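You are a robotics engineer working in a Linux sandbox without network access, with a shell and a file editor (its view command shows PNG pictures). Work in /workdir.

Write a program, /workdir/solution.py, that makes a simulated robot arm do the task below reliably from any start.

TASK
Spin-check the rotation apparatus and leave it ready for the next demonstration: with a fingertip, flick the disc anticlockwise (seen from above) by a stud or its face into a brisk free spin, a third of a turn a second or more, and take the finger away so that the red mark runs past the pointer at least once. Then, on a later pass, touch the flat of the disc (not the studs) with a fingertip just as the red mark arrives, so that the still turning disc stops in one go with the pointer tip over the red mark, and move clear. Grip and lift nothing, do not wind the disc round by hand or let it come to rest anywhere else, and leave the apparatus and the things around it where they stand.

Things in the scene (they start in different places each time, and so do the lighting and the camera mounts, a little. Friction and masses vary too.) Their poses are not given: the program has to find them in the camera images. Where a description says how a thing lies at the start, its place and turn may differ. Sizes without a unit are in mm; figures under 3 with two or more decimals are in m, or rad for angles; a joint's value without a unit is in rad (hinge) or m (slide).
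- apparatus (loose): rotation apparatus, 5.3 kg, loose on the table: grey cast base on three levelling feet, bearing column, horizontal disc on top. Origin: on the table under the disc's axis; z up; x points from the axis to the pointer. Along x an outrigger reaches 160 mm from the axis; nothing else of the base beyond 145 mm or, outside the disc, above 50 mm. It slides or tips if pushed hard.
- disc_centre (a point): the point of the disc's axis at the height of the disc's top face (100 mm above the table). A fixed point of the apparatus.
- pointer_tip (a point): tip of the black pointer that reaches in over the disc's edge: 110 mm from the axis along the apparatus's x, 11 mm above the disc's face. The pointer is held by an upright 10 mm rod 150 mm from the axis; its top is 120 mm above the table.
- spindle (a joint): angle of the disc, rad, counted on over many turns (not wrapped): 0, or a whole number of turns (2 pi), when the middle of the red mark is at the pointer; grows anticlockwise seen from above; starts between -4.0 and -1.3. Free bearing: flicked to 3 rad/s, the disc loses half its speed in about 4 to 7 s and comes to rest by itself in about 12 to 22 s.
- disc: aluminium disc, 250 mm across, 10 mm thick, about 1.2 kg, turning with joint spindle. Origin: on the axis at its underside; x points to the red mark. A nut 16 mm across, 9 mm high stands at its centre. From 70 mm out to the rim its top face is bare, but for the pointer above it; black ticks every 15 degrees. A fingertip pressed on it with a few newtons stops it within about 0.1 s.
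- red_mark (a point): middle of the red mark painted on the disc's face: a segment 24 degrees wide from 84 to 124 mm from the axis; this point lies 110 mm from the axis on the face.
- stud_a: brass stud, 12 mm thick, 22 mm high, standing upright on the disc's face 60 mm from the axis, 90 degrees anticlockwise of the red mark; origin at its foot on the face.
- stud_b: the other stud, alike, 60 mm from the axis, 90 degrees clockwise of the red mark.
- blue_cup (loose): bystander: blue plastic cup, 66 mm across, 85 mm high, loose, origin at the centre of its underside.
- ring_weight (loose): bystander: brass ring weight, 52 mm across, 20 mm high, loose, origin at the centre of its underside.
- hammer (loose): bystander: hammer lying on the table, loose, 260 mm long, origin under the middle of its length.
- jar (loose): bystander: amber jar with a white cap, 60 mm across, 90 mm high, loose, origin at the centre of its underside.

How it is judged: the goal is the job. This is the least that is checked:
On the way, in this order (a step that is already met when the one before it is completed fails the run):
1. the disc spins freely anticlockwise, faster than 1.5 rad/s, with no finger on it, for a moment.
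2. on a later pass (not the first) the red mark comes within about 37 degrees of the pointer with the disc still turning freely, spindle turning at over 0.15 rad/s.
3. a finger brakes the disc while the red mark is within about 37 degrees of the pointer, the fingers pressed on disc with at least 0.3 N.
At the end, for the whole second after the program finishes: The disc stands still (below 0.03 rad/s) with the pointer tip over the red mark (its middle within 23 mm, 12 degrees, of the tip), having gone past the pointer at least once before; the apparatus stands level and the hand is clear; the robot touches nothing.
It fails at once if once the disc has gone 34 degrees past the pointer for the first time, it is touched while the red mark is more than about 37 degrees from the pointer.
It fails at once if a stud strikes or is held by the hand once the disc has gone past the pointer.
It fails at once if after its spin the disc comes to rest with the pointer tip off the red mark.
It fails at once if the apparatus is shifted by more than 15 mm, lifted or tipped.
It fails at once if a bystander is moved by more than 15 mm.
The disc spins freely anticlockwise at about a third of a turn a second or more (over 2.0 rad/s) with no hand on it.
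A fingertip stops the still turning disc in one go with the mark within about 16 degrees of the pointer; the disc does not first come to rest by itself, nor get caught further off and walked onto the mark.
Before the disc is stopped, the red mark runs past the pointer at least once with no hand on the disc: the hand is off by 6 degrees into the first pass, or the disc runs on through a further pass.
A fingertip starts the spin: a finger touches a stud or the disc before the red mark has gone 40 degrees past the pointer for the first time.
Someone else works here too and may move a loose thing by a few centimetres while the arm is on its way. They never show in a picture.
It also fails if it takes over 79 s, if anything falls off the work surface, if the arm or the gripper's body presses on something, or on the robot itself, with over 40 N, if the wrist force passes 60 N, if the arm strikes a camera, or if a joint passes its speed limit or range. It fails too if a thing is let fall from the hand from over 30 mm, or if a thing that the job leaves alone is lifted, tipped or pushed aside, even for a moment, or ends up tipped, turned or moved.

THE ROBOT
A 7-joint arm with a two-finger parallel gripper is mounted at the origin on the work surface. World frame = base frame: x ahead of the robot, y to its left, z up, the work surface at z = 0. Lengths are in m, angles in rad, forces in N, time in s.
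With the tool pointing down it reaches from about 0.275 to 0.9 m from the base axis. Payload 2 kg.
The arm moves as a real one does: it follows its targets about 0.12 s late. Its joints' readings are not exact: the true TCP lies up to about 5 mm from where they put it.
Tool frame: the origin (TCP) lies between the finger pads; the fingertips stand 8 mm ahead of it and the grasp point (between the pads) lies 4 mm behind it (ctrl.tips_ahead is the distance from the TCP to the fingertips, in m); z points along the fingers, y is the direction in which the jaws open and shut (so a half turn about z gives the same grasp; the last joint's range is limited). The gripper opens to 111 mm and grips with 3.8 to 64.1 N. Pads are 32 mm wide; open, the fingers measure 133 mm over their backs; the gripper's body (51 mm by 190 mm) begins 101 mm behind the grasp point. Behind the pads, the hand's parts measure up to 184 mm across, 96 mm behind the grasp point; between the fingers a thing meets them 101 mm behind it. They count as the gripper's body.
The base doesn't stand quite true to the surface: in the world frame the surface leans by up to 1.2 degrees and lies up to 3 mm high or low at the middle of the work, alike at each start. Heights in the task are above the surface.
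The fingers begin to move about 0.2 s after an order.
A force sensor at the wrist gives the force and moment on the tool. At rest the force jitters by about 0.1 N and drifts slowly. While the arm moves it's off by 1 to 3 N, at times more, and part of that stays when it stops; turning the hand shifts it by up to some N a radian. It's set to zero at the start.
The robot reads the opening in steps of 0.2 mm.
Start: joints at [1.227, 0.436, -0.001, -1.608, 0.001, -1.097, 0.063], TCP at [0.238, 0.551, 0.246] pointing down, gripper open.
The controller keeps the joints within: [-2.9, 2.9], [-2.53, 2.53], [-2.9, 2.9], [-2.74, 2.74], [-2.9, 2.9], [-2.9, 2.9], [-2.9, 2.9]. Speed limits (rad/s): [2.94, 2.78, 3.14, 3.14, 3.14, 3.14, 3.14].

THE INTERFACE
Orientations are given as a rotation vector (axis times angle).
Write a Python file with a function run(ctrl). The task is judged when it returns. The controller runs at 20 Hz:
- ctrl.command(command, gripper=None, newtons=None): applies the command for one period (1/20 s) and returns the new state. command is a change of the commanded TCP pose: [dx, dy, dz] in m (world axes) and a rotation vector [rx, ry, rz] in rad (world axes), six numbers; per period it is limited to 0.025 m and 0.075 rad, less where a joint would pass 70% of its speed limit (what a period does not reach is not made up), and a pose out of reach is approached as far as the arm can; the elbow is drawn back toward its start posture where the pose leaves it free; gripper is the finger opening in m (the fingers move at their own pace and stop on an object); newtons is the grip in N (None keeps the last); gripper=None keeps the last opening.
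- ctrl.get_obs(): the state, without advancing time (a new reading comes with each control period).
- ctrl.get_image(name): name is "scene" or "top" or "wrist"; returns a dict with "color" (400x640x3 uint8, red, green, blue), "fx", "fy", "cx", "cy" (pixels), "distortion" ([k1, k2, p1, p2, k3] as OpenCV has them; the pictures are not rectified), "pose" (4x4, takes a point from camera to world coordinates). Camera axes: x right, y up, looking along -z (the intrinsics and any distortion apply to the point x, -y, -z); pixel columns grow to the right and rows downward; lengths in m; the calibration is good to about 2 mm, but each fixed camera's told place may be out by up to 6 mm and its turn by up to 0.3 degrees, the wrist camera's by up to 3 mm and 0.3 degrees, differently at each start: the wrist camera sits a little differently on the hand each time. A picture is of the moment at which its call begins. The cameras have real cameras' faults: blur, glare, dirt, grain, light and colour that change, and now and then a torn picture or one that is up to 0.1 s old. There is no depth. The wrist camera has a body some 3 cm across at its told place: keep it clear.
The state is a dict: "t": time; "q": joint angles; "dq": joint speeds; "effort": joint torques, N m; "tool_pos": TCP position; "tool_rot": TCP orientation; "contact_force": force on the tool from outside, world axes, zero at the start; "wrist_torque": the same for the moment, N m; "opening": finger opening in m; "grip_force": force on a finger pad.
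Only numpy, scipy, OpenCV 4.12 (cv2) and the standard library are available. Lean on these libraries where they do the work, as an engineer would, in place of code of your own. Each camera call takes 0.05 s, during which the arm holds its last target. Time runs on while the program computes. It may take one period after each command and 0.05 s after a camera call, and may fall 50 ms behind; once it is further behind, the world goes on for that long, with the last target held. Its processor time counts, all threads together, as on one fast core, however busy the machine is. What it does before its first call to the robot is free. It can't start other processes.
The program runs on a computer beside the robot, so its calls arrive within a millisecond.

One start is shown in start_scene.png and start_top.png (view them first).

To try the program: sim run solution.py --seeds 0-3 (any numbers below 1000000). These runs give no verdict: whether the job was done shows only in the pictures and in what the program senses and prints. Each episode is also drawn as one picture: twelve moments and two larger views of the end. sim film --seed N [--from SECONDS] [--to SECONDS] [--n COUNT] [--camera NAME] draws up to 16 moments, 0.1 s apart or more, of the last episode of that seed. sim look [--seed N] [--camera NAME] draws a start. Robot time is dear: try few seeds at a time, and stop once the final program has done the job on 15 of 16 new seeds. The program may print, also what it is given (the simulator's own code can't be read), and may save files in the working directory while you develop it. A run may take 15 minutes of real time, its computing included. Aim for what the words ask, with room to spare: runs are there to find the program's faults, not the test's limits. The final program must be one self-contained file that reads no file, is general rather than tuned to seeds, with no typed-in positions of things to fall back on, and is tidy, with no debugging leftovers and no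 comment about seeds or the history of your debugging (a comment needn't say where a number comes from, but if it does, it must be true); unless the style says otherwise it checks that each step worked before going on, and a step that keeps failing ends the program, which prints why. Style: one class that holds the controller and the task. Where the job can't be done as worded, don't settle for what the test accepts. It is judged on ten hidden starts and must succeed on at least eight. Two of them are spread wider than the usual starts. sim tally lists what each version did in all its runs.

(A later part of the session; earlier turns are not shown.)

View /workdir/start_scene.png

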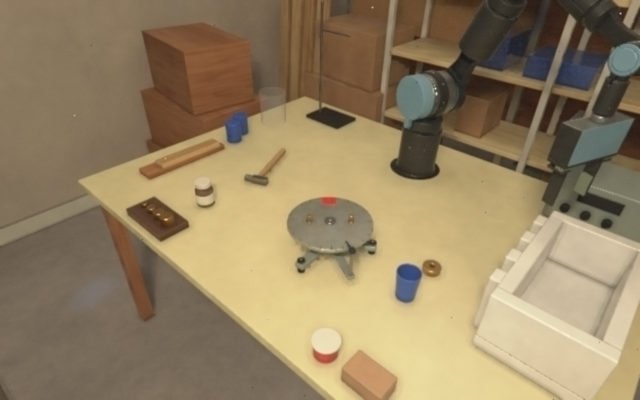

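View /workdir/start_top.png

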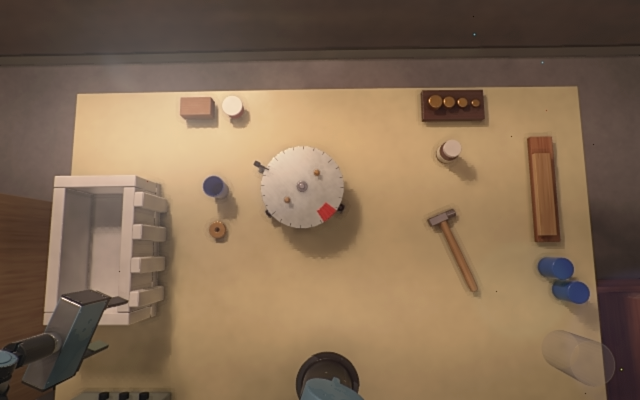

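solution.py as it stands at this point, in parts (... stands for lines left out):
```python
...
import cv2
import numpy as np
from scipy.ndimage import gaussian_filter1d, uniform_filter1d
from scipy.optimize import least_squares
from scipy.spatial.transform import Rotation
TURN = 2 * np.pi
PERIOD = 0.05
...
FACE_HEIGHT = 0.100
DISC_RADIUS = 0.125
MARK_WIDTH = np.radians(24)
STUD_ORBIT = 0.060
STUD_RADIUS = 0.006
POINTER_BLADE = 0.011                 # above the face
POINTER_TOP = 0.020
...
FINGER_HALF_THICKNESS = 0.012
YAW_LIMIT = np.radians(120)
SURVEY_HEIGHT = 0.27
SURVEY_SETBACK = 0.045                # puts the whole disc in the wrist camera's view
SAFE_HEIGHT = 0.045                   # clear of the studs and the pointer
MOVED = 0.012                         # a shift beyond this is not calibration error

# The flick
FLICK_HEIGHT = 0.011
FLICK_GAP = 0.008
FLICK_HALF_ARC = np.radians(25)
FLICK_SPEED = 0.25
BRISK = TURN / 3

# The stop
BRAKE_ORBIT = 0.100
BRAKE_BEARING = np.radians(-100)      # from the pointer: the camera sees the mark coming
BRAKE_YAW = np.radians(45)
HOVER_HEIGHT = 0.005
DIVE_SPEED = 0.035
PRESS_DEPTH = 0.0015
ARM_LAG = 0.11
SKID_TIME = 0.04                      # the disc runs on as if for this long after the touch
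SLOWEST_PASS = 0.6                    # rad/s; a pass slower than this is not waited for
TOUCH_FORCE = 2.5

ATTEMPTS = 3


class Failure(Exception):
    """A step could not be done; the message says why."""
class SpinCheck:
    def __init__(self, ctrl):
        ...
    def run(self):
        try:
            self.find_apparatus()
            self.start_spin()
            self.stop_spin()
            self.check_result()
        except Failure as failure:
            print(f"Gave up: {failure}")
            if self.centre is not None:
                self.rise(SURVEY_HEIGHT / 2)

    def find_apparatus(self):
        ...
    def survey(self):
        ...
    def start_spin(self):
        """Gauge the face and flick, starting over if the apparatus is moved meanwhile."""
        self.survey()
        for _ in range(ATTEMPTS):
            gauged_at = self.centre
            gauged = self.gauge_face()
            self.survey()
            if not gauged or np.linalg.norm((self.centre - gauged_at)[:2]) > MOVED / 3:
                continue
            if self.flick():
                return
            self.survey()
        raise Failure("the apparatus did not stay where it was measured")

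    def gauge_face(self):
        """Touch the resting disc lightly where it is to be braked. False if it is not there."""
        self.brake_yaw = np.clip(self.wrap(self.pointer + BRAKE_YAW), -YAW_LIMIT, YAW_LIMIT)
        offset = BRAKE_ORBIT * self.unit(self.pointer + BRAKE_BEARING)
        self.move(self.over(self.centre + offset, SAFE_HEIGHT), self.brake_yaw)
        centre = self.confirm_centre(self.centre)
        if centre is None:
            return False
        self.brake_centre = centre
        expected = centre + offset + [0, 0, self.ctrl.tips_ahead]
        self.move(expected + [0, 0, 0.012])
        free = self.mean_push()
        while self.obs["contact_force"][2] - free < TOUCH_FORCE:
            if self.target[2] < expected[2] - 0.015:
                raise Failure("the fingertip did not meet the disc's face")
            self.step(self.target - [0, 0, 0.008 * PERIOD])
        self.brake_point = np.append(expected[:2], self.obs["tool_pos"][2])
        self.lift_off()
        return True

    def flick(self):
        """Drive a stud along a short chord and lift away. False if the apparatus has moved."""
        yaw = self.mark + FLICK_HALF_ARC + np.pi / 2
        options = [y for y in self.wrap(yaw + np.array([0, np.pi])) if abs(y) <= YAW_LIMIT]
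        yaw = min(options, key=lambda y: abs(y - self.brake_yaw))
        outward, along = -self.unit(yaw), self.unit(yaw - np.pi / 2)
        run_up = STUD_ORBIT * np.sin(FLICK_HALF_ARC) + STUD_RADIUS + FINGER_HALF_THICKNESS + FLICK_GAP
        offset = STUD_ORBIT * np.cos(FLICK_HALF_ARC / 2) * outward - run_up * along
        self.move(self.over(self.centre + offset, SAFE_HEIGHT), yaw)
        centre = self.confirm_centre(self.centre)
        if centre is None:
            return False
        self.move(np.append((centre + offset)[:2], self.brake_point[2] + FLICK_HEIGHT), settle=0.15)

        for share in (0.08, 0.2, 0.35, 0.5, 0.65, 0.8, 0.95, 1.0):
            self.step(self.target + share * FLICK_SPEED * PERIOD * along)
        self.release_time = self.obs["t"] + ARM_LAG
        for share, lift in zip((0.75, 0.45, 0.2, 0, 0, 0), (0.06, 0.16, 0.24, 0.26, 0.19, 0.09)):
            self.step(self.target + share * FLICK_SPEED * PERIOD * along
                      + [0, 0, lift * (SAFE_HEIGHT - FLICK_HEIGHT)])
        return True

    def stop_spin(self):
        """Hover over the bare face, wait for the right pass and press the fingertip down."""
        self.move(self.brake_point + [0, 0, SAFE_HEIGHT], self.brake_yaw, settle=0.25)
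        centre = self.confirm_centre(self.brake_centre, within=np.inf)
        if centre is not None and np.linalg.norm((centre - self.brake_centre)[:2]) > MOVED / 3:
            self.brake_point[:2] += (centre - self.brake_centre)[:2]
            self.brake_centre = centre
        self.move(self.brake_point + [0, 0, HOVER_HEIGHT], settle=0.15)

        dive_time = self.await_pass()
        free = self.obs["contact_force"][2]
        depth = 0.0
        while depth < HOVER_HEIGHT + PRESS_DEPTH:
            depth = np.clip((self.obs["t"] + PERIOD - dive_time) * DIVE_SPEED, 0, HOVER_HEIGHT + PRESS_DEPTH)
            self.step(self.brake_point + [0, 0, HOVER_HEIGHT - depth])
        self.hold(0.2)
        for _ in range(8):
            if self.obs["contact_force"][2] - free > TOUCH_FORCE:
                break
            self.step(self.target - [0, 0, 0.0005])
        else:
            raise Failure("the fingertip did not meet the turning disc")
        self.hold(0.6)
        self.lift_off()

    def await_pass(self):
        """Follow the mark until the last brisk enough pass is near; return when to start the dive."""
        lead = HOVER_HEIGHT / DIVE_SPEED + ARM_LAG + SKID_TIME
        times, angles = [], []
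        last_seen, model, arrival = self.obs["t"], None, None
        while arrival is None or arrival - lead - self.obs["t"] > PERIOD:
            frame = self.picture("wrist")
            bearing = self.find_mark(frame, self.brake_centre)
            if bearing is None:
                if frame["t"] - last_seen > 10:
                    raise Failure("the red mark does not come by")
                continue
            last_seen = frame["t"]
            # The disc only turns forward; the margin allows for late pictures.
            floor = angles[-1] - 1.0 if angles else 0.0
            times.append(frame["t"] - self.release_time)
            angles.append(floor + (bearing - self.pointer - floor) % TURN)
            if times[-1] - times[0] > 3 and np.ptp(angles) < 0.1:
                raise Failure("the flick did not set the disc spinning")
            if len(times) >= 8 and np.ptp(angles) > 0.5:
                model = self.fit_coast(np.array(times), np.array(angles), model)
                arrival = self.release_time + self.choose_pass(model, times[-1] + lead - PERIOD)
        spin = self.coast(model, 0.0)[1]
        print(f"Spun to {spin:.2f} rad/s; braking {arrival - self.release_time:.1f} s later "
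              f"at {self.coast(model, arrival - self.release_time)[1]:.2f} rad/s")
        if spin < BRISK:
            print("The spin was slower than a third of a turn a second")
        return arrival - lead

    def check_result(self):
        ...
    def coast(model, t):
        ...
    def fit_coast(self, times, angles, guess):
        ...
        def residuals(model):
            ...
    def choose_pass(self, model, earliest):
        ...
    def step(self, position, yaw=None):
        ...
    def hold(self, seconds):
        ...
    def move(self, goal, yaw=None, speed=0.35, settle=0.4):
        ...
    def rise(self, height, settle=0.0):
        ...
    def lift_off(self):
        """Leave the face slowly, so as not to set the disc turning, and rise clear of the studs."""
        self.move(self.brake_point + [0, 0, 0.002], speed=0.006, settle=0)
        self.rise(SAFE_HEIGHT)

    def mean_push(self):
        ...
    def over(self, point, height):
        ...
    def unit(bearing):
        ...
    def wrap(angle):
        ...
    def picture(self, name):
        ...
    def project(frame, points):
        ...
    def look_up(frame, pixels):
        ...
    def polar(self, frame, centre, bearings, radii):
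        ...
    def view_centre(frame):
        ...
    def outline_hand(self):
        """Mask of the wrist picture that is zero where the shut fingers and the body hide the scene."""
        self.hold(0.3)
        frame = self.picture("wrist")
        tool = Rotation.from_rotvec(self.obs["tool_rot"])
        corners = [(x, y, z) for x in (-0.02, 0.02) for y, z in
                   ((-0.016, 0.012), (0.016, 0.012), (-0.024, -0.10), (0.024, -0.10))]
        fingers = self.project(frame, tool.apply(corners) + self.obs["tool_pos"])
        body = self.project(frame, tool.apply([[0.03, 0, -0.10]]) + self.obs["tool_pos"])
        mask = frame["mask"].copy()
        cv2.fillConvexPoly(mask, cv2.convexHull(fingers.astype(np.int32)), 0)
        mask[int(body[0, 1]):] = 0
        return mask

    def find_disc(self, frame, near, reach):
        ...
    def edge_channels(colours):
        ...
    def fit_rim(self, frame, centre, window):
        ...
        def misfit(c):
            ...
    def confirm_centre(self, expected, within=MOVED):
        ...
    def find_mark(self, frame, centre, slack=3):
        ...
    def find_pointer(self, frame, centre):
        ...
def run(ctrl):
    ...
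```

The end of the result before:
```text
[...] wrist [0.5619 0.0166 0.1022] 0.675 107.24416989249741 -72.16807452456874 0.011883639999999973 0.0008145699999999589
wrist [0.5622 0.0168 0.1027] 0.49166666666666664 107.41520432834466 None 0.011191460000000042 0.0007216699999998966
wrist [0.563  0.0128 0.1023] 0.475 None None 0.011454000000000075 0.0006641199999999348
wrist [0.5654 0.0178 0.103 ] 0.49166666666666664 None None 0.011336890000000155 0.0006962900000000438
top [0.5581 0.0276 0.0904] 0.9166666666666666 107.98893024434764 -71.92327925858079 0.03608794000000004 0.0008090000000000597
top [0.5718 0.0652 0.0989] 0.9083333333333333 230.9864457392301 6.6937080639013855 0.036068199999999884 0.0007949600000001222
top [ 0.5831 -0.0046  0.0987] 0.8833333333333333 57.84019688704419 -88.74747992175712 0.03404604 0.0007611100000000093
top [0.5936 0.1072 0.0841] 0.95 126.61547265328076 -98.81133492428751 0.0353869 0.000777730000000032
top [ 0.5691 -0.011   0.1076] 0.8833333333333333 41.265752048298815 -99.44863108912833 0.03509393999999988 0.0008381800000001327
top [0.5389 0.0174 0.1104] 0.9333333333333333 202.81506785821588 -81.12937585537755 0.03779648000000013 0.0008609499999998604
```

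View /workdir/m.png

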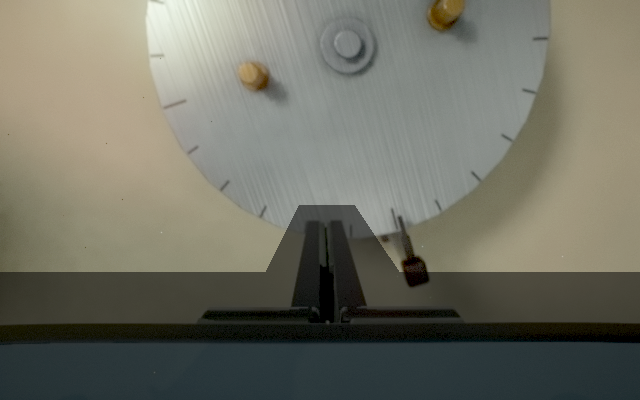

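```bash
cd /workdir; sed -i 's/\[\[0.03, 0, -0.10\]\]/[[0.025, 0, -0.103]]/' solution.py
cat > dbg_tail.py <<'E'

import pickle, os
np.set_printoptions(precision=4,suppress=True,linewidth=150)
class Dbg(SpinCheck):
    L=[];F=[];fit=None;ev=[]
    def step(s,p,yaw=None):
        super().step(p,yaw); s.L.append((s.obs,s.target.copy()))
    def picture(s,n):
        f=super().picture(n); s.F.append((n,f)); return f
    def survey(s):
        super().survey(); print(f"{s.obs['t']:.1f} survey",s.centre,np.degrees([s.pointer,s.wrap(s.mark-s.pointer)]).round(1))
    def confirm_centre(s,e,**k):
        c=super().confirm_centre(e,**k); print(f"{s.obs['t']:.1f} confirm",None if c is None else ((c-e)*1e3).round(1)); return c
    def find_apparatus(s):
        super().find_apparatus(); print('top',s.centre)
    def gauge_face(s):
        r=super().gauge_face(); print(f"{s.obs['t']:.1f} gauge",r,r and (s.brake_point[2]-.008-s.brake_centre[2]).round(4)); return r
    def fit_coast(s,t,a,g):
        m=super().fit_coast(t,a,g); s.fit=(t,a,m); return m
    def await_pass(s):
        t0=s.obs['t']; r=super().await_pass(); s.dive=r; t,a,m=s.fit; e=np.degrees(a-s.coast(m,t)[0])
        print(f"wait from {t0-s.release_time:.1f} dive in {r-s.obs['t']:.3f} n={len(t)} model",m,'med err',np.median(abs(e)).round(2),'last',e[-6:].round(1)); return r
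def run(ctrl):
    s=Dbg(ctrl)
    try: s.run()
    finally:
        k='%04d'%(int(s.F[0][1]['color'].sum())%10000); print('id',k)
        pickle.dump(dict(L=s.L,F=s.F,fit=s.fit,rel=s.release_time,dive=getattr(s,'dive',None),bp=s.brake_point,bc=s.brake_centre,p=s.pointer),open(f'd/{k}.pkl','wb'))
E
cat solution.py dbg_tail.py > dbg.py; sim run dbg.py --seeds 1-2
```

```text
seed 1: stopped at 29.76 s: the program stopped with an error, or used up its computing time (29.76 s, 0.06 s of it while the program computed)
  peaks (forces smoothed over 0.04 s; joint_speed as a share of its limit): {'wrist_N': 42.16, 'joint_speed': 0.37}
  printed:
    Traceback (most recent call last):
      File "/workdir/dbg.py", line 523, in run
        pickle.dump(dict(L=s.L,F=s.F,fit=s.fit,rel=s.release_time,dive=getattr(s,'dive',None),bp=s.brake_point,bc=s.brake_centre,p=s.pointer),open(f'd/{k}.pkl','wb'))
        ~~~~~~~~~~~^^^^^^^^^^^^^^^^^^^^^^^^^^^^^^^^^^^^^^^^^^^^^^^^^^^^^^^^^^^^^^^^^^^^^^^^^^^^^^^^^^^^^^^^^^^^^^^^^^^^^^^^^^^^^^^^^^^^^^^^^^^^^^^^^^^^^^^^^^^^^^^^^^^
    OSError: [Errno 27] File too large
    top [0.5581 0.0276 0.1   ]
    4.4 survey [0.5617 0.0161 0.1011] [-71.8 179.2]
    6.2 confirm [1.8 1.8 1.6]
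    10.3 gauge True -0.0
    12.1 survey [0.5619 0.0162 0.1008] [-71.8 179.1]
    13.9 confirm [-0.5 -1.6  2.3]
    17.1 confirm [-0.1 -0.   0.1]
    Spun to 4.71 rad/s; braking 10.7 s later at 1.07 rad/s
    wait from 2.8 dive in 0.034 n=66 model [-8.5921  4.7124  0.0766  0.103 ] med err 0.27 last [ 0.1  0.1  0.2  0.2  0.3 -4.9]
    29.8 survey [0.5618 0.0161 0.1008] [-71.5  -1.5]
    Done: the mark rests -1.5 degrees from the pointer
    id 8042
seed 2: stopped at 29.05 s: the program stopped with an error, or used up its computing time (29.05 s)
  peaks (forces smoothed over 0.04 s; joint_speed as a share of its limit): {'wrist_N': 18.96, 'joint_speed': 0.41}
  printed:
    Traceback (most recent call last):
      File "/workdir/dbg.py", line 523, in run
        pickle.dump(dict(L=s.L,F=s.F,fit=s.fit,rel=s.release_time,dive=getattr(s,'dive',None),bp=s.brake_point,bc=s.brake_centre,p=s.pointer),open(f'd/{k}.pkl','wb'))
        ~~~~~~~~~~~^^^^^^^^^^^^^^^^^^^^^^^^^^^^^^^^^^^^^^^^^^^^^^^^^^^^^^^^^^^^^^^^^^^^^^^^^^^^^^^^^^^^^^^^^^^^^^^^^^^^^^^^^^^^^^^^^^^^^^^^^^^^^^^^^^^^^^^^^^^^^^^^^^^
    OSError: [Errno 27] File too large
    top [0.5756 0.0528 0.1   ]
    4.3 survey [0.5689 0.0453 0.1009] [   7.9 -136. ]
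    6.2 confirm [ 2.9 -0.3 -0. ]
    9.9 gauge True 0.0027
    11.8 survey [0.5693 0.0454 0.1008] [   7.8 -137.8]
    13.6 confirm [-0.6  2.5  1.1]
    16.8 confirm [0.2 0.2 0. ]
    Spun to 4.45 rad/s; braking 10.2 s later at 1.33 rad/s
    wait from 2.7 dive in 0.035 n=63 model [-7.9821  4.4532  0.039   0.1016] med err 0.26 last [ 0.2 -2.6  0.3  0.3  0.4  0.4]
    29.1 survey [0.5691 0.0451 0.1003] [ 8.  -1.7]
    Done: the mark rests -1.7 degrees from the pointer
    id 1282
seed 1 drawn, picture: /workdir/pics/film_3_1.png
seed 2 drawn, picture: /workdir/pics/film_3_2.png
2 run
```

```bash
cd /workdir; ls -la d; cat > rec.py <<'E'
import pickle,numpy as np,sys
np.set_printoptions(precision=2,suppress=True,linewidth=150)
for k in ('8042','1282'):
    u=pickle._Unpickler(open(f'd/{k}.pkl','rb'))
    try:u.load()
    except Exception as e: pass
    L=[x for st in u.metastack for x in st if isinstance(x,list) and len(x)>200][0]
    F=np.array([np.linalg.norm(o['contact_force']) for o,p in L])
    on=np.convolve(F>3,np.ones(7),'same')>0
    print(k)
    for i in np.where(on)[0]:
        o,p=L[i];print(round(o['t'],2),p*1e3,o['tool_pos']*1e3,o['contact_force'])
E
python3 rec.py
```

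View /workdir/pics/film_3_1.png

```text
total 144788
drwxr-xr-x 2 agent agent     4096 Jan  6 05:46 .
drwxr-xr-x 4 agent agent     4096 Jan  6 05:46 ..
-rw-r--r-- 1 agent agent 67108864 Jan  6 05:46 1282.pkl
-rw-r--r-- 1 agent agent 67108864 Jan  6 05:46 8042.pkl
-rw-r--r-- 1 agent agent 14034421 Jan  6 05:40 ex1.pkl
8042
8.76 [464.49   3.67 110.72] [464.57   3.66 111.6 ] [-0.61  0.36  0.25]
8.81 [464.49   3.67 110.32] [464.56   3.66 111.2 ] [-0.58  0.52  0.2 ]
8.86 [464.49   3.67 109.92] [464.57   3.66 110.8 ] [-1.1   0.28  2.02]
8.91 [464.49   3.67 109.52] [464.59   3.5  110.67] [-3.54  0.09 14.82]
8.96 [464.49   3.67 109.54] [464.64   3.25 110.66] [-4.65  0.23 17.42]
9.01 [464.49   3.67 109.62] [464.66   3.1  110.62] [-5.49  0.35 22.1 ]
9.06 [464.49   3.67 109.75] [464.68   2.97 110.59] [-6.75  0.42 26.4 ]
9.11 [464.49   3.67 109.93] [464.7    2.88 110.56] [-6.9   0.33 29.35]
9.16 [464.49   3.67 110.14] [464.72   2.85 110.58] [-6.86  0.43 27.51]
9.21 [464.49   3.67 110.39] [464.71   2.91 110.61] [-6.34  0.39 24.4 ]
9.26 [464.49   3.67 110.66] [464.7    2.99 110.64] [-5.22  0.5  20.68]
9.31 [464.49   3.67 110.95] [464.67   3.09 110.66] [-4.25  0.55 16.39]
9.36 [464.49   3.67 111.24] [464.66   3.2  110.7 ] [-3.46  0.26 12.59]
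9.41 [464.49   3.67 111.53] [464.65   3.28 110.74] [-2.56  0.49  9.11]
9.46 [464.49   3.67 111.8 ] [464.64   3.37 110.78] [-1.71  0.25  5.05]
9.51 [464.49   3.67 112.04] [464.62   3.47 110.82] [-1.2   0.23  2.26]
9.56 [464.49   3.67 112.26] [464.61   3.55 110.89] [-0.48  0.33  0.36]
9.61 [464.49   3.67 112.43] [464.63   3.61 111.05] [-0.7   0.45  0.19]
14.66 [488.79   7.3  121.67] [483.67  12.52 121.17] [-0.61  0.4  -0.42]
14.71 [493.     2.68 121.67] [485.75  11.54 122.04] [-0.57  0.95  0.07]
14.76 [498.47  -3.33 121.67] [488.86   9.22 122.87] [-0.52  1.29 -0.06]
14.81 [505.21 -10.72 121.67] [492.33   5.58 123.22] [-11.9   13.06   6.32]
14.86 [513.21 -19.5  121.67] [494.67   0.04 122.89] [-7.61  2.2   2.71]
14.91 [521.62 -28.74 121.67] [500.29  -7.43 122.46] [-7.08  1.33  1.68]
14.96 [527.94 -35.67 123.71] [508.77 -16.41 122.31] [-4.13  0.   -0.48]
15.01 [531.72 -39.83 129.15] [518.56 -26.04 122.67] [ 0.76 -1.09  0.29]
15.06 [533.41 -41.68 137.31] [526.31 -34.6  124.  ] [ 1.83 -0.51 -0.63]
15.11 [533.41 -41.68 146.15] [530.37 -40.78 127.23] [ 0.96 -2.04 -1.08]
25.56 [464.49   3.67 111.62] [464.8    3.93 115.11] [-0.48  0.01  0.23]
25.61 [464.49   3.67 109.87] [464.95   4.1  113.97] [-0.38  0.36  0.56]
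25.66 [464.49   3.67 109.17] [464.89   4.17 112.29] [-0.5   0.22  0.13]
25.71 [464.49   3.67 109.17] [464.69   3.85 110.6 ] [-1.19 -9.89 22.9 ]
25.76 [464.49   3.67 109.17] [464.8    2.92 110.43] [-6.91 -0.12 45.36]
25.81 [464.49   3.67 109.17] [464.87   2.66 110.47] [-8.22  1.88 42.75]
25.86 [464.49   3.67 109.17] [464.88   2.73 110.48] [-8.92  1.94 40.63]
25.91 [464.49   3.67 109.17] [464.86   2.84 110.48] [-8.58  1.83 40.37]
25.96 [464.49   3.67 109.17] [464.84   2.92 110.49] [-7.89  1.65 38.89]
26.01 [464.49   3.67 109.17] [464.84   2.98 110.51] [-7.32  1.68 37.9 ]
26.06 [464.49   3.67 109.17] [464.84   3.   110.5 ] [-7.14  1.37 38.3 ]
26.11 [464.49   3.67 109.17] [464.84   2.98 110.5 ] [-7.57  1.34 38.46]
26.16 [464.49   3.67 109.17] [464.85   2.98 110.5 ] [-7.41  1.3  38.39]
26.21 [464.49   3.67 109.17] [464.84   2.97 110.5 ] [-7.28  1.5  38.43]
26.26 [464.49   3.67 109.17] [464.84   2.97 110.5 ] [-7.41  1.57 38.36]
26.31 [464.49   3.67 109.17] [464.85   2.98 110.5 ] [-7.53  1.35 38.44]
26.36 [464.49   3.67 109.17] [464.84   2.98 110.5 ] [-7.37  1.56 38.21]
26.41 [464.49   3.67 109.17] [464.85   2.98 110.5 ] [-7.51  1.43 38.43]
26.46 [464.49   3.67 109.17] [464.85   2.98 110.5 ] [-7.41  1.25 38.55]
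26.51 [464.49   3.67 109.19] [464.85   2.98 110.5 ] [-7.69  1.54 38.5 ]
26.56 [464.49   3.67 109.27] [464.86   2.98 110.5 ] [-7.54  1.35 38.11]
26.61 [464.49   3.67 109.38] [464.85   2.99 110.51] [-7.49  1.36 37.22]
26.66 [464.49   3.67 109.54] [464.86   3.01 110.52] [-6.89  1.23 36.06]
26.71 [464.49   3.67 109.74] [464.85   3.03 110.53] [-6.94  1.18 34.15]
26.76 [464.49   3.67 109.96] [464.85   3.07 110.55] [-6.23  1.19 31.54]
26.81 [464.49   3.67 110.22] [464.85   3.12 110.57] [-5.45  0.94 28.72]
26.86 [464.49   3.67 110.49] [464.84   3.17 110.59] [-4.74  1.07 25.32]
26.91 [464.49   3.67 110.78] [464.83   3.22 110.62] [-4.09  0.76 21.72]
26.96 [464.49   3.67 111.07] [464.84   3.3  110.66] [-3.37  0.75 17.83]
27.01 [464.49   3.67 111.35] [464.82   3.37 110.69] [-2.6   0.83 14.1 ]
27.06 [464.49   3.67 111.62] [464.82   3.44 110.72] [-1.7   0.89 10.39]
27.11 [464.49   3.67 111.88] [464.8    3.52 110.76] [-1.11  0.35  6.91]
27.16 [464.49   3.67 112.11] [464.78   3.59 110.8 ] [-0.08  0.43  3.49]
27.21 [464.49   3.67 112.3 ] [464.75   3.63 110.84] [0.29 0.09 0.84]
27.26 [464.49   3.67 112.46] [464.59   3.65 110.91] [-0.63  0.01 -0.12]
27.31 [464.49   3.67 112.58] [464.46   3.63 111.08] [-0.44  0.02 -0.19]
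1282
8.4 [568.15 -54.97 111.65] [568.23 -54.99 112.54] [ 0.16 -0.1   0.09]
8.45 [568.15 -54.97 111.25] [568.22 -54.99 112.13] [ 0.38 -0.38 -0.02]
8.5 [568.15 -54.97 110.85] [568.23 -54.99 111.73] [ 0.35 -0.36 -0.06]
8.55 [568.15 -54.97 110.45] [568.44 -55.   111.57] [ 0.13  1.04 10.81]
8.6 [568.15 -54.97 110.48] [568.71 -55.   111.54] [-0.39  1.02 12.88]
8.65 [568.15 -54.97 110.56] [568.84 -55.   111.54] [-0.6   0.91 13.16]
8.7 [568.15 -54.97 110.68] [568.88 -54.99 111.54] [-0.82  0.76 13.35]
8.75 [568.15 -54.97 110.86] [568.89 -55.   111.54] [-0.96  0.83 13.17]
8.8 [568.15 -54.97 111.07] [568.89 -55.   111.54] [-0.98  0.94 13.44]
8.85 [568.15 -54.97 111.31] [568.91 -55.   111.54] [-0.89  1.13 13.81]
8.9 [568.15 -54.97 111.58] [568.91 -55.   111.53] [-0.82  1.17 13.9 ]
8.95 [568.15 -54.97 111.86] [568.96 -54.99 111.53] [-0.88  1.11 13.19]
9.0 [568.15 -54.97 112.15] [568.93 -54.99 111.54] [-0.76  0.94 12.3 ]
9.05 [568.15 -54.97 112.43] [568.8  -54.99 111.56] [-0.49  0.59 10.97]
9.1 [568.15 -54.97 112.7 ] [568.65 -54.98 111.59] [-0.33  0.52  7.74]
9.15 [568.15 -54.97 112.95] [568.55 -54.98 111.64] [ 0.03 -0.13  4.49]
9.2 [568.15 -54.97 113.16] [568.4  -54.98 111.66] [-0.01 -0.11  2.44]
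9.25 [568.15 -54.97 113.33] [568.19 -54.99 111.72] [ 0.26 -0.5   0.28]
9.3 [568.15 -54.97 113.46] [567.93 -54.98 111.86] [ 0.09 -0.5  -0.25]
14.4 [523.28 104.91 122.57] [525.03 111.88 121.99] [ 0.24  0.18 -0.02]
14.45 [521.67  98.87 122.57] [524.55 110.02 122.17] [0.15 0.68 0.07]
14.5 [519.58  91.02 122.57] [523.47 106.46 122.23] [ 0.05  0.28 -0.06]
14.55 [517.01  81.36 122.57] [521.88 102.58 122.16] [-4.77 20.05  5.06]
14.6 [513.95  69.89 122.57] [518.35  96.8  122.  ] [-6.86 12.25  3.18]
14.65 [510.73  57.81 122.57] [515.6   87.45 121.88] [-2.18  3.94  0.36]
14.7 [508.32  48.75 124.61] [513.48  75.87 121.97] [-0.75  2.97  0.13]
14.75 [506.87  43.31 130.05] [510.9   63.42 122.55] [ 0.43 -0.5   0.03]
14.8 [506.23  40.9  138.21] [508.37  52.07 124.49] [-0.82 -1.7  -1.06]
14.85 [506.23  40.9  147.05] [506.26  43.85 128.79] [-0.43 -1.58 -1.72]
24.85 [568.15 -54.97 110.78] [569.27 -55.33 116.06] [-0.17 -0.11  0.49]
24.9 [568.15 -54.97 110.07] [569.71 -55.64 114.85] [ 0.16 -0.08  0.52]
24.95 [568.15 -54.97 110.07] [569.73 -55.73 113.13] [0.55 0.18 0.09]
25.0 [568.15 -54.97 110.07] [569.61 -55.61 111.53] [ 3.35  1.27 13.32]
25.05 [568.15 -54.97 110.07] [570.55 -55.6  111.46] [-0.64  1.14 21.71]
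25.1 [568.15 -54.97 110.07] [570.57 -55.55 111.56] [ 0.21 -0.62 11.68]
25.15 [568.15 -54.97 110.07] [570.29 -55.56 111.57] [-0.18 -0.41  9.3 ]
25.2 [568.15 -54.97 110.07] [570.05 -55.58 111.55] [-0.45 -0.26 11.6 ]
25.25 [568.15 -54.97 110.07] [569.93 -55.59 111.55] [-0.38 -0.32 12.05]
25.3 [568.15 -54.97 110.07] [569.91 -55.59 111.56] [-0.11 -0.34 11.18]
25.35 [568.15 -54.97 110.07] [569.91 -55.59 111.56] [-0.21 -0.35 11.49]
25.4 [568.15 -54.97 110.07] [569.95 -55.59 111.55] [-0.06 -0.2  11.76]
25.45 [568.15 -54.97 110.07] [569.97 -55.59 111.55] [-0.18 -0.22 11.64]
25.5 [568.15 -54.97 110.07] [569.99 -55.59 111.55] [-0.35 -0.33 11.9 ]
25.55 [568.15 -54.97 110.07] [570.01 -55.59 111.55] [-0.53 -0.41 11.87]
25.6 [568.15 -54.97 110.07] [570.02 -55.59 111.55] [-0.26 -0.57 11.93]
25.65 [568.15 -54.97 110.07] [570.03 -55.59 111.55] [-0.4  -0.22 11.89]
25.7 [568.15 -54.97 110.07] [570.05 -55.59 111.55] [-0.51 -0.2  12.02]
25.75 [568.15 -54.97 110.09] [570.06 -55.59 111.55] [-0.57 -0.38 12.13]
25.8 [568.15 -54.97 110.16] [570.07 -55.59 111.55] [-0.26 -0.32 12.03]
25.85 [568.15 -54.97 110.28] [570.08 -55.59 111.55] [-0.33 -0.31 11.64]
25.9 [568.15 -54.97 110.43] [570.08 -55.59 111.56] [-0.15 -0.63 10.71]
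25.95 [568.15 -54.97 110.63] [570.01 -55.59 111.58] [-0.04 -0.47  9.29]
26.0 [568.15 -54.97 110.86] [569.86 -55.59 111.59] [ 0.17 -0.73  8.09]
26.05 [568.15 -54.97 111.11] [569.71 -55.6  111.6 ] [ 0.46 -0.83  6.52]
26.1 [568.15 -54.97 111.39] [569.51 -55.61 111.62] [ 0.42 -1.37  4.65]
26.15 [568.15 -54.97 111.67] [569.23 -55.62 111.64] [ 0.44 -1.46  2.78]
26.2 [568.15 -54.97 111.96] [568.79 -55.63 111.67] [ 0.22 -2.13  1.85]
26.25 [568.15 -54.97 112.24] [568.32 -55.54 111.7 ] [-0.22 -1.52  0.91]
26.3 [568.15 -54.97 112.52] [567.96 -55.21 111.74] [-0.33 -0.51 -0.04]
```

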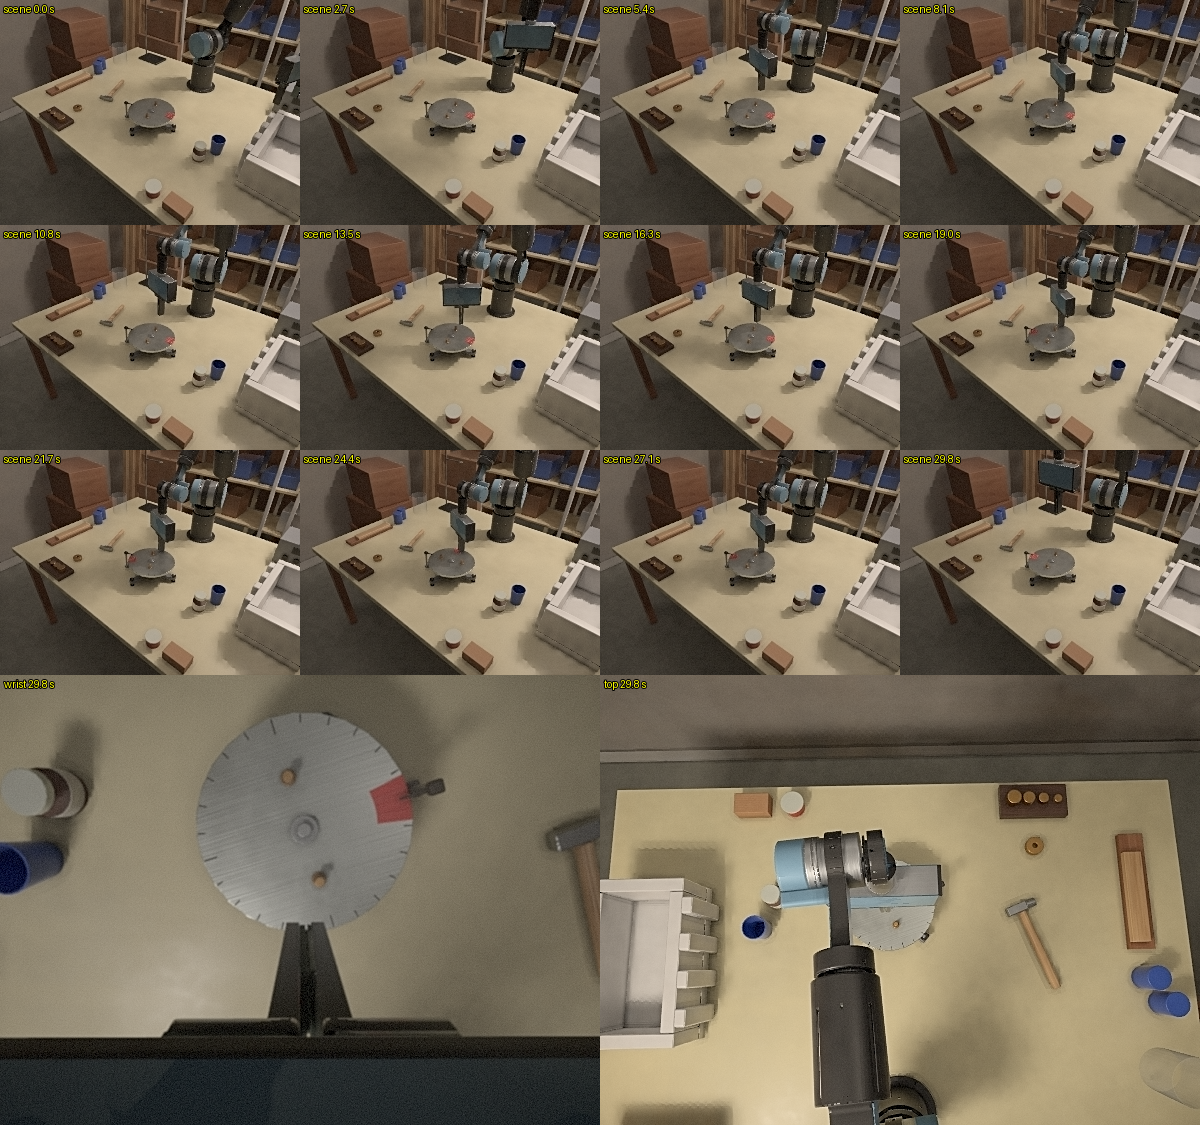

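```bash
cd /workdir; rm d/1282.pkl d/8042.pkl; python3 - <<'E'
s=open('solution.py').read()
def rep(a,b):
    global s
    assert s.count(a)==1,a
    s=s.replace(a,b)
rep("FLICK_SPEED = 0.25\n","""FLICK_SPEED = 0.23
FLICK_PROFILE = (0.07, 0.13, 0.17, 0.21, 0.26, 0.37, 0.52, 0.67, 0.82, 0.95, 1.0)   # meets the stud gently
""")
rep("""HOVER_HEIGHT = 0.005
DIVE_SPEED = 0.035
PRESS_DEPTH = 0.0015
ARM_LAG = 0.11
SKID_TIME = 0.04 ""","""HOVER_HEIGHT = 0.003
DIVE_SPEED = 0.020
PRESS_DEPTH = 0.0004                  # the arm is stiff: this is already several newtons
ARM_LAG = 0.11
SKID_TIME = 0.04 """)
rep("TOUCH_FORCE = 2.5","TOUCH_FORCE = 2.0")
rep("""            self.start_spin()
            self.stop_spin()
            self.check_result()
""","""            for _ in range(ATTEMPTS):
                self.start_spin()
                if self.stop_spin():
                    break
            else:
                raise Failure("the flicks did not set the disc spinning")
            self.check_result()
""")
rep("""        self.move(expected + [0, 0, 0.012])
""","""        self.move(expected + [0, 0, 0.013])
""")
rep("""            if self.target[2] < expected[2] - 0.015:
                raise Failure("the fingertip did not meet the disc's face")
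            self.step(self.target - [0, 0, 0.008 * PERIOD])
        self.brake_point = np.append(expected[:2], self.obs["tool_pos"][2])
""","""            height = self.target[2] - expected[2]
            if height < -0.012:
                raise Failure("the fingertip did not meet the disc's face")
            self.step(self.target - [0, 0, PERIOD * np.interp(height, (0.005, 0.012), (0.002, 0.012))])
        self.brake_point = np.append(expected[:2], self.obs["tool_pos"][2])
        self.step(self.brake_point + [0, 0, PRESS_DEPTH])
""")
rep('''        yaw = self.mark + FLICK_HALF_ARC + np.pi / 2
''','''        if (self.pointer - self.mark) % TURN < 2 * FLICK_HALF_ARC:
            raise Failure("the mark is too near the pointer to flick the disc")
        yaw = self.mark + FLICK_HALF_ARC + np.pi / 2
''')
rep("for share in (0.08, 0.2, 0.35, 0.5, 0.65, 0.8, 0.95, 1.0):","for share in FLICK_PROFILE:")
rep('''wait for the right pass and press the fingertip down."""''','''wait for the right pass and press. False if the disc is not spinning."""''')
rep("""        self.move(self.brake_point + [0, 0, HOVER_HEIGHT], settle=0.15)

        dive_time = self.await_pass()
""","""        self.move(self.brake_point + [0, 0, 2 * HOVER_HEIGHT], settle=0)
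        self.move(self.brake_point + [0, 0, HOVER_HEIGHT], speed=0.015, settle=0.1)

        dive_time = self.await_pass()
        if dive_time is None:
            self.rise(SAFE_HEIGHT)
            return False
""")
rep("""        self.hold(0.2)
        for _ in range(8):""","""        self.hold(0.15)
        for _ in range(15):""")
rep("self.target - [0, 0, 0.0005]","self.target - [0, 0, 0.0002]")
rep("""        self.hold(0.6)
        self.lift_off()
""","""        self.hold(0.6)
        self.lift_off()
        return True
""")
rep('''is near; return when to start the dive."""''','''is near.

        Returns the time at which to start the dive, or None if the disc is not spinning.
        """''')
rep('''        last_seen, model, arrival = self.obs["t"], None, None
''','''        start, model, arrival = self.obs["t"], None, None
''')
rep('''            if bearing is None:
                if frame["t"] - last_seen > 10:
                    raise Failure("the red mark does not come by")
                continue
            last_seen = frame["t"]
''','''            if model is None and frame["t"] - start > 6:
                return None
            if model is not None and self.coast(model, frame["t"] - self.release_time)[1] < 0:
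                raise Failure("the disc ran down before the mark reached the pointer")
            if bearing is None:
                continue
''')
rep('''            if times[-1] - times[0] > 3 and np.ptp(angles) < 0.1:
                raise Failure("the flick did not set the disc spinning")
            if len(times) >= 8 and np.ptp(angles) > 0.5:''','''            if len(times) >= 12 and np.ptp(angles) > 0.5:''')
rep("times[-1] + lead - PERIOD)","times[-1] + ARM_LAG)")
rep('''        self.survey()
        error = self.wrap(self.mark - self.pointer)
''','''        self.survey()
        before, since = self.mark, self.obs["t"]
        self.survey()
        if abs(self.wrap(self.mark - before)) > 0.03 * (self.obs["t"] - since):
            raise Failure("the disc is still turning")
        error = self.wrap(self.mark - self.pointer)
''')
rep("[0, 0, 0.002], speed=0.006","[0, 0, 0.0015], speed=0.003")
open('solution.py','w').write(s)
t=open('dbg_tail.py').read()
t=t.replace("s.F.append((n,f))","s.F.append((n,dict(f,mask=None)))")
t=t.replace("        pickle.dump(","""        def pk(a,b,fn=lambda o,p:np.linalg.norm(o['contact_force'])):
            v=[fn(o,p) for o,p in s.L if a<=o['t']<=b]; return round(max(v),1) if v else None
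        if s.release_time and getattr(s,'dive',None):
            r,d=s.release_time,s.dive
            print('peaks gauge',pk(0,r-1.5),'flick',pk(r-1.5,r+1),'brake',pk(d,99),'hold',pk(d+.6,d+.8),'minhover',pk(r+1,d,lambda o,p:-1e3*(o['tool_pos'][2]-s.brake_point[2])),'contact at',[round(o['t']-d,2) for o,p in s.L if o['t']>d and o['contact_force'][2]>3][:1])
        for n,f in s.F: f['color']=cv2.imencode('.jpg',f['color'],[1,93])[1]
        pickle.dump(""")
open('dbg_tail.py','w').write(t)
E
cat solution.py dbg_tail.py > dbg.py; sim run dbg.py --seeds 3-6
```

```text
seed 3: ran (30.0 s, 0.15 s of it while the program computed)
  peaks (forces smoothed over 0.04 s; joint_speed as a share of its limit): {'wrist_N': 25.7, 'joint_speed': 0.38}
  printed:
    top [0.5679 0.0069 0.1   ]
    4.5 survey [0.568  0.0061 0.101 ] [-86. 146.]
    6.3 confirm [1.5 1.5 3.8]
    13.5 gauge True -0.002
    15.3 survey [0.5684 0.0064 0.1013] [-86.1 146. ]
    17.1 confirm [-0.4  1.1  1.8]
    19.8 confirm [-0.   0.3 -0. ]
    Spun to 4.18 rad/s; braking 5.6 s later at 1.73 rad/s
    wait from 2.3 dive in 0.006 n=25 model [-3.1929  4.1775  0.0943  0.1218] med err 0.14 last [-0.2 -0.1  0.   0.   0.2  0.2]
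    28.0 survey [0.5689 0.0063 0.1017] [-86.2  -0.3]
    28.6 survey [0.5687 0.0064 0.1014] [-86.2  -0.2]
    Done: the mark rests -0.2 degrees from the pointer
    id 4095
    peaks gauge 8.2 flick 6.7 brake 26.4 hold 23.3 minhover -3.5 contact at [np.float64(0.29)]
seed 4: ran (34.82 s, 0.22 s of it while the program computed)
  peaks (forces smoothed over 0.04 s; joint_speed as a share of its limit): {'wrist_N': 14.82, 'joint_speed': 0.36}
  printed:
    top [0.5931 0.1121 0.1   ]
    4.2 survey [0.5973 0.1076 0.0988] [ -96.7 -135.4]
    6.0 confirm [0.3 1.2 1.8]
    11.0 gauge True 0.0025
    12.8 survey [0.5975 0.1078 0.0987] [ -96.7 -135.5]
    15.9 confirm [-0.3  2.3  0.3]
    19.1 confirm [0.  0.7 0.4]
    Spun to 4.29 rad/s; braking 11.7 s later at 0.89 rad/s
    wait from 3.0 dive in 0.050 n=69 model [-7.7507  4.2921  0.0676  0.098 ] med err 0.16 last [-0.   0.   0.1  0.1  0.1  0.2]
    32.8 survey [0.5975 0.108  0.099 ] [-96.5  -0.5]
    33.4 survey [0.5975 0.108  0.0991] [-96.5  -0.5]
    Done: the mark rests -0.5 degrees from the pointer
    id 2886
    peaks gauge 3.6 flick 10.7 brake 16.3 hold 7.5 minhover -3.6 contact at [np.float64(0.3)]
seed 5: ran (28.81 s, 0.16 s of it while the program computed)
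  peaks (forces smoothed over 0.04 s; joint_speed as a share of its limit): {'wrist_N': 25.51, 'joint_speed': 0.37}
  printed:
    top [ 0.5643 -0.0221  0.1   ]
    4.6 survey [ 0.5687 -0.0286  0.1001] [-97.7 138.9]
    6.4 confirm [-0.4  0.8  1.5]
    11.9 gauge True 0.0013
    13.7 survey [ 0.5689 -0.0283  0.1004] [-97.4 138.5]
    15.5 confirm [-1.2  1.4  0.2]
    18.0 confirm [0.  0.1 0.1]
    Spun to 4.05 rad/s; braking 6.0 s later at 1.51 rad/s
    wait from 2.2 dive in 0.046 n=29 model [-3.1284  4.0547  0.0923  0.127 ] med err 0.07 last [ 0.  -0.1 -0.1 -0.   0.   0.2]
    26.8 survey [ 0.569  -0.0285  0.0998] [-97.3  -0.5]
    27.4 survey [ 0.5688 -0.0284  0.1002] [-97.3  -0.4]
    Done: the mark rests -0.4 degrees from the pointer
    id 0173
    peaks gauge 3.6 flick 12.4 brake 26.5 hold 22.9 minhover -3.5 contact at [np.float64(0.3)]
seed 6: ran (49.26 s, 0.21 s of it while the program computed)
  peaks (forces smoothed over 0.04 s; joint_speed as a share of its limit): {'wrist_N': 17.48, 'joint_speed': 0.41}
  printed:
    top [ 0.5468 -0.0005  0.1   ]
    12.8 survey [ 0.5511 -0.0012  0.1024] [-79.7 -76.4]
    14.6 confirm [-0.5 -1.   2.3]
    21.8 gauge True -0.002
    31.8 survey [ 0.5511 -0.0012  0.1022] [-79.7 -76.5]
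    33.6 confirm [-2.1 -0.5  1.6]
    36.0 confirm [ 0.  -0.2  0.2]
    Spun to 3.92 rad/s; braking 8.3 s later at 1.06 rad/s
    wait from 2.1 dive in 0.017 n=49 model [-6.5617  3.9173  0.1231  0.0958] med err 0.14 last [-0.1 -0.2  0.1 -0.1  0.2  0.1]
    47.2 survey [ 0.5499 -0.0039  0.1031] [-79.2  -0.4]
    47.8 survey [ 0.5501 -0.0041  0.1025] [-79.4  -0.4]
    Done: the mark rests -0.4 degrees from the pointer
    id 0622
    peaks gauge 5.7 flick 8.3 brake 23.0 hold 10.1 minhover -3.9 contact at [np.float64(0.33)]
seed 3 drawn, picture: /workdir/pics/film_7_3.png
seed 4 drawn, picture: /workdir/pics/film_7_4.png
seed 5 drawn, picture: /workdir/pics/film_7_5.png
seed 6 drawn, picture: /workdir/pics/film_7_6.png
4 run
```

```bash
cd /workdir; cat > an.py <<'E'
import pickle,numpy as np,cv2
from solution import *
np.set_printoptions(precision=2,suppress=True,linewidth=150)
for k in ('4095','2886','0622'):
    D=pickle.load(open(f'd/{k}.pkl','rb'));print(k)
    for o,p in D['L']:
        if -.1<o['t']-D['dive']<.75: print(round(o['t']-D['dive'],2),(p-D['bp'])*1e3,(o['tool_pos']-D['bp'])*1e3,o['contact_force'])
S=SpinCheck.__new__(SpinCheck)
log,ims=pickle.load(open('d/ex1.pkl','rb'))
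out=[]
for n,f in D['F'][2:18]:
    f['color']=cv2.imdecode(f['color'],1);f['mask']=np.ones((400,640),np.uint8);f['mask'][297:]=0;f['mask'][205:,295:350]=0
    c=S.find_disc(f,np.array([.55,0,.1]),.12);print(f['t'],c,S.find_mark(f,c),S.find_pointer(f,c));out.append(f['color'][...,::-1])
cv2.imwrite('m.png',np.hstack([out[0],out[-1]]))
E
python3 an.py
```

View /workdir/m.png

```text
4095
0.04 [0.   0.   2.13] [-0.02 -0.05  2.95] [ 0.09  0.03 -0.31]
0.09 [0.   0.   1.13] [ 0.06 -0.04  2.85] [-0.03 -0.08  0.05]
0.14 [0.   0.   0.13] [0.19 0.05 2.38] [ 0.21  0.22 -0.06]
0.19 [ 0.   0.  -0.4] [0.22 0.21 1.54] [0.17 0.1  0.04]
0.24 [ 0.   0.  -0.4] [0.09 0.31 0.54] [ 0.05 -0.09 -0.1 ]
0.29 [ 0.   0.  -0.4] [-0.08 -0.28 -0.11] [-1.75 -7.66 15.05]
0.34 [ 0.   0.  -0.4] [-0.11 -0.71 -0.16] [-3.51 -1.13 21.54]
0.39 [ 0.   0.  -0.4] [-0.11 -0.63 -0.2 ] [-4.18  0.47 26.01]
0.44 [ 0.   0.  -0.4] [-0.09 -0.51 -0.19] [-4.49  0.6  25.16]
0.49 [ 0.   0.  -0.4] [-0.07 -0.4  -0.17] [-4.72  0.72 22.93]
0.54 [ 0.   0.  -0.4] [-0.06 -0.33 -0.16] [-5.17  0.58 21.88]
0.59 [ 0.   0.  -0.4] [-0.06 -0.31 -0.16] [-5.34  0.45 22.05]
0.64 [ 0.   0.  -0.4] [-0.05 -0.33 -0.16] [-5.54  0.55 22.62]
0.69 [ 0.   0.  -0.4] [-0.06 -0.33 -0.16] [-5.13  0.75 22.38]
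0.74 [ 0.   0.  -0.4] [-0.05 -0.34 -0.15] [-5.03  0.83 21.83]
2886
0.0 [0.   0.   2.99] [ 0.05 -0.11  2.94] [0.28 0.9  0.37]
0.05 [0.   0.   1.99] [ 0.05 -0.04  2.94] [-0.02  0.79  0.46]
0.1 [0.   0.   0.99] [ 0.21 -0.04  2.81] [-0.07  0.8   0.37]
0.15 [ 0.    0.   -0.01] [ 0.46 -0.22  2.33] [-0.04  0.45  0.68]
0.2 [ 0.   0.  -0.4] [ 0.66 -0.41  1.52] [0.09 0.16 0.34]
0.25 [ 0.   0.  -0.4] [ 0.66 -0.49  0.55] [0.34 0.76 0.23]
0.3 [ 0.   0.  -0.4] [ 0.37 -0.83 -0.14] [-1.85 -4.23 15.65]
0.35 [ 0.   0.  -0.4] [ 0.46 -0.64 -0.13] [-3.44 -0.2  14.52]
0.4 [ 0.   0.  -0.4] [ 0.57 -0.19 -0.04] [-0.49  0.66  5.9 ]
0.45 [ 0.   0.  -0.4] [ 0.62 -0.02 -0.05] [-0.31  0.63  6.18]
0.5 [ 0.   0.  -0.4] [ 0.62 -0.02 -0.05] [-0.1   0.74  6.06]
0.55 [ 0.   0.  -0.4] [ 0.62 -0.05 -0.05] [-0.58  0.83  6.43]
0.6 [ 0.   0.  -0.4] [ 0.62 -0.07 -0.06] [-0.85  0.95  7.06]
0.65 [ 0.   0.  -0.4] [ 0.62 -0.06 -0.06] [-1.09  0.95  7.02]
0.7 [ 0.   0.  -0.4] [ 0.63 -0.03 -0.07] [-1.21  0.86  7.03]
0622
0.03 [0.   0.   2.33] [-0.02  0.    2.99] [ 0.04 -0.64 -0.15]
0.08 [0.   0.   1.33] [0.1  0.02 2.92] [ 0.06 -0.56  0.09]
0.13 [0.   0.   0.33] [0.45 0.11 2.58] [ 0.09 -0.54  0.22]
0.18 [ 0.   0.  -0.4] [0.8  0.06 1.91] [ 0.01 -0.36  0.19]
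0.23 [ 0.   0.  -0.4] [ 0.78 -0.07  0.95] [ 0.18 -0.75  0.34]
0.28 [ 0.   0.  -0.4] [ 0.43 -0.19  0.01] [-0.06 -0.86  1.98]
0.33 [ 0.   0.  -0.4] [ 0.41 -0.61 -0.18] [-2.45  0.55 22.82]
0.38 [ 0.   0.  -0.4] [ 0.44 -0.74 -0.13] [-1.86 -0.05 16.57]
0.43 [ 0.   0.  -0.4] [ 0.42 -0.63 -0.11] [-0.89 -0.42 14.42]
0.48 [ 0.   0.  -0.4] [ 0.41 -0.5  -0.11] [-0.4  -0.14 13.53]
0.53 [ 0.   0.  -0.4] [ 0.4  -0.42 -0.1 ] [-0.21 -0.35 12.53]
0.58 [ 0.   0.  -0.4] [ 0.41 -0.39 -0.08] [-0.11 -0.51 10.98]
0.63 [ 0.   0.  -0.4] [ 0.4  -0.38 -0.07] [ 0.52 -0.51  9.58]
0.68 [ 0.   0.  -0.4] [ 0.4  -0.36 -0.07] [ 0.5  -0.25  8.94]
0.73 [ 0.   0.  -0.4] [ 0.4  -0.35 -0.07] [ 0.08 -0.39  9.25]
4.4083000000000006 [ 0.55 -0.    0.1 ] None -1.3888674365615152
4.4583 [ 0.55 -0.    0.1 ] None -1.3890081721213505
4.5083 [ 0.55 -0.    0.1 ] None -1.387975362012103
4.5583 [ 0.55 -0.    0.1 ] None -1.3909473905768603
4.6083 [ 0.55 -0.    0.1 ] None -1.3920846298450886
4.6583000000000006 [ 0.55 -0.    0.1 ] None -1.3905785707841822
5.3083 [ 0.55 -0.    0.1 ] None -1.3881178710784923
5.3583 [ 0.55 -0.    0.1 ] None -1.3892525158574767
5.4083000000000006 [ 0.55 -0.    0.1 ] None -1.3895139623512733
5.4583 [ 0.55 -0.    0.1 ] None -1.3885611980574417
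5.5083 [ 0.55 -0.    0.1 ] None -1.3905457393432137
5.5583 [ 0.55 -0.    0.1 ] None -1.3903007231841382
8.008299999999998 [ 0.55 -0.01  0.1 ] 3.55752415369736 None
8.0583 [ 0.55 -0.01  0.1 ] 3.5614554218556016 None
8.1083 [ 0.55 -0.01  0.1 ] 3.5596297412694327 None
8.158299999999999 [ 0.55 -0.01  0.1 ] 3.5582444693279616 None
```

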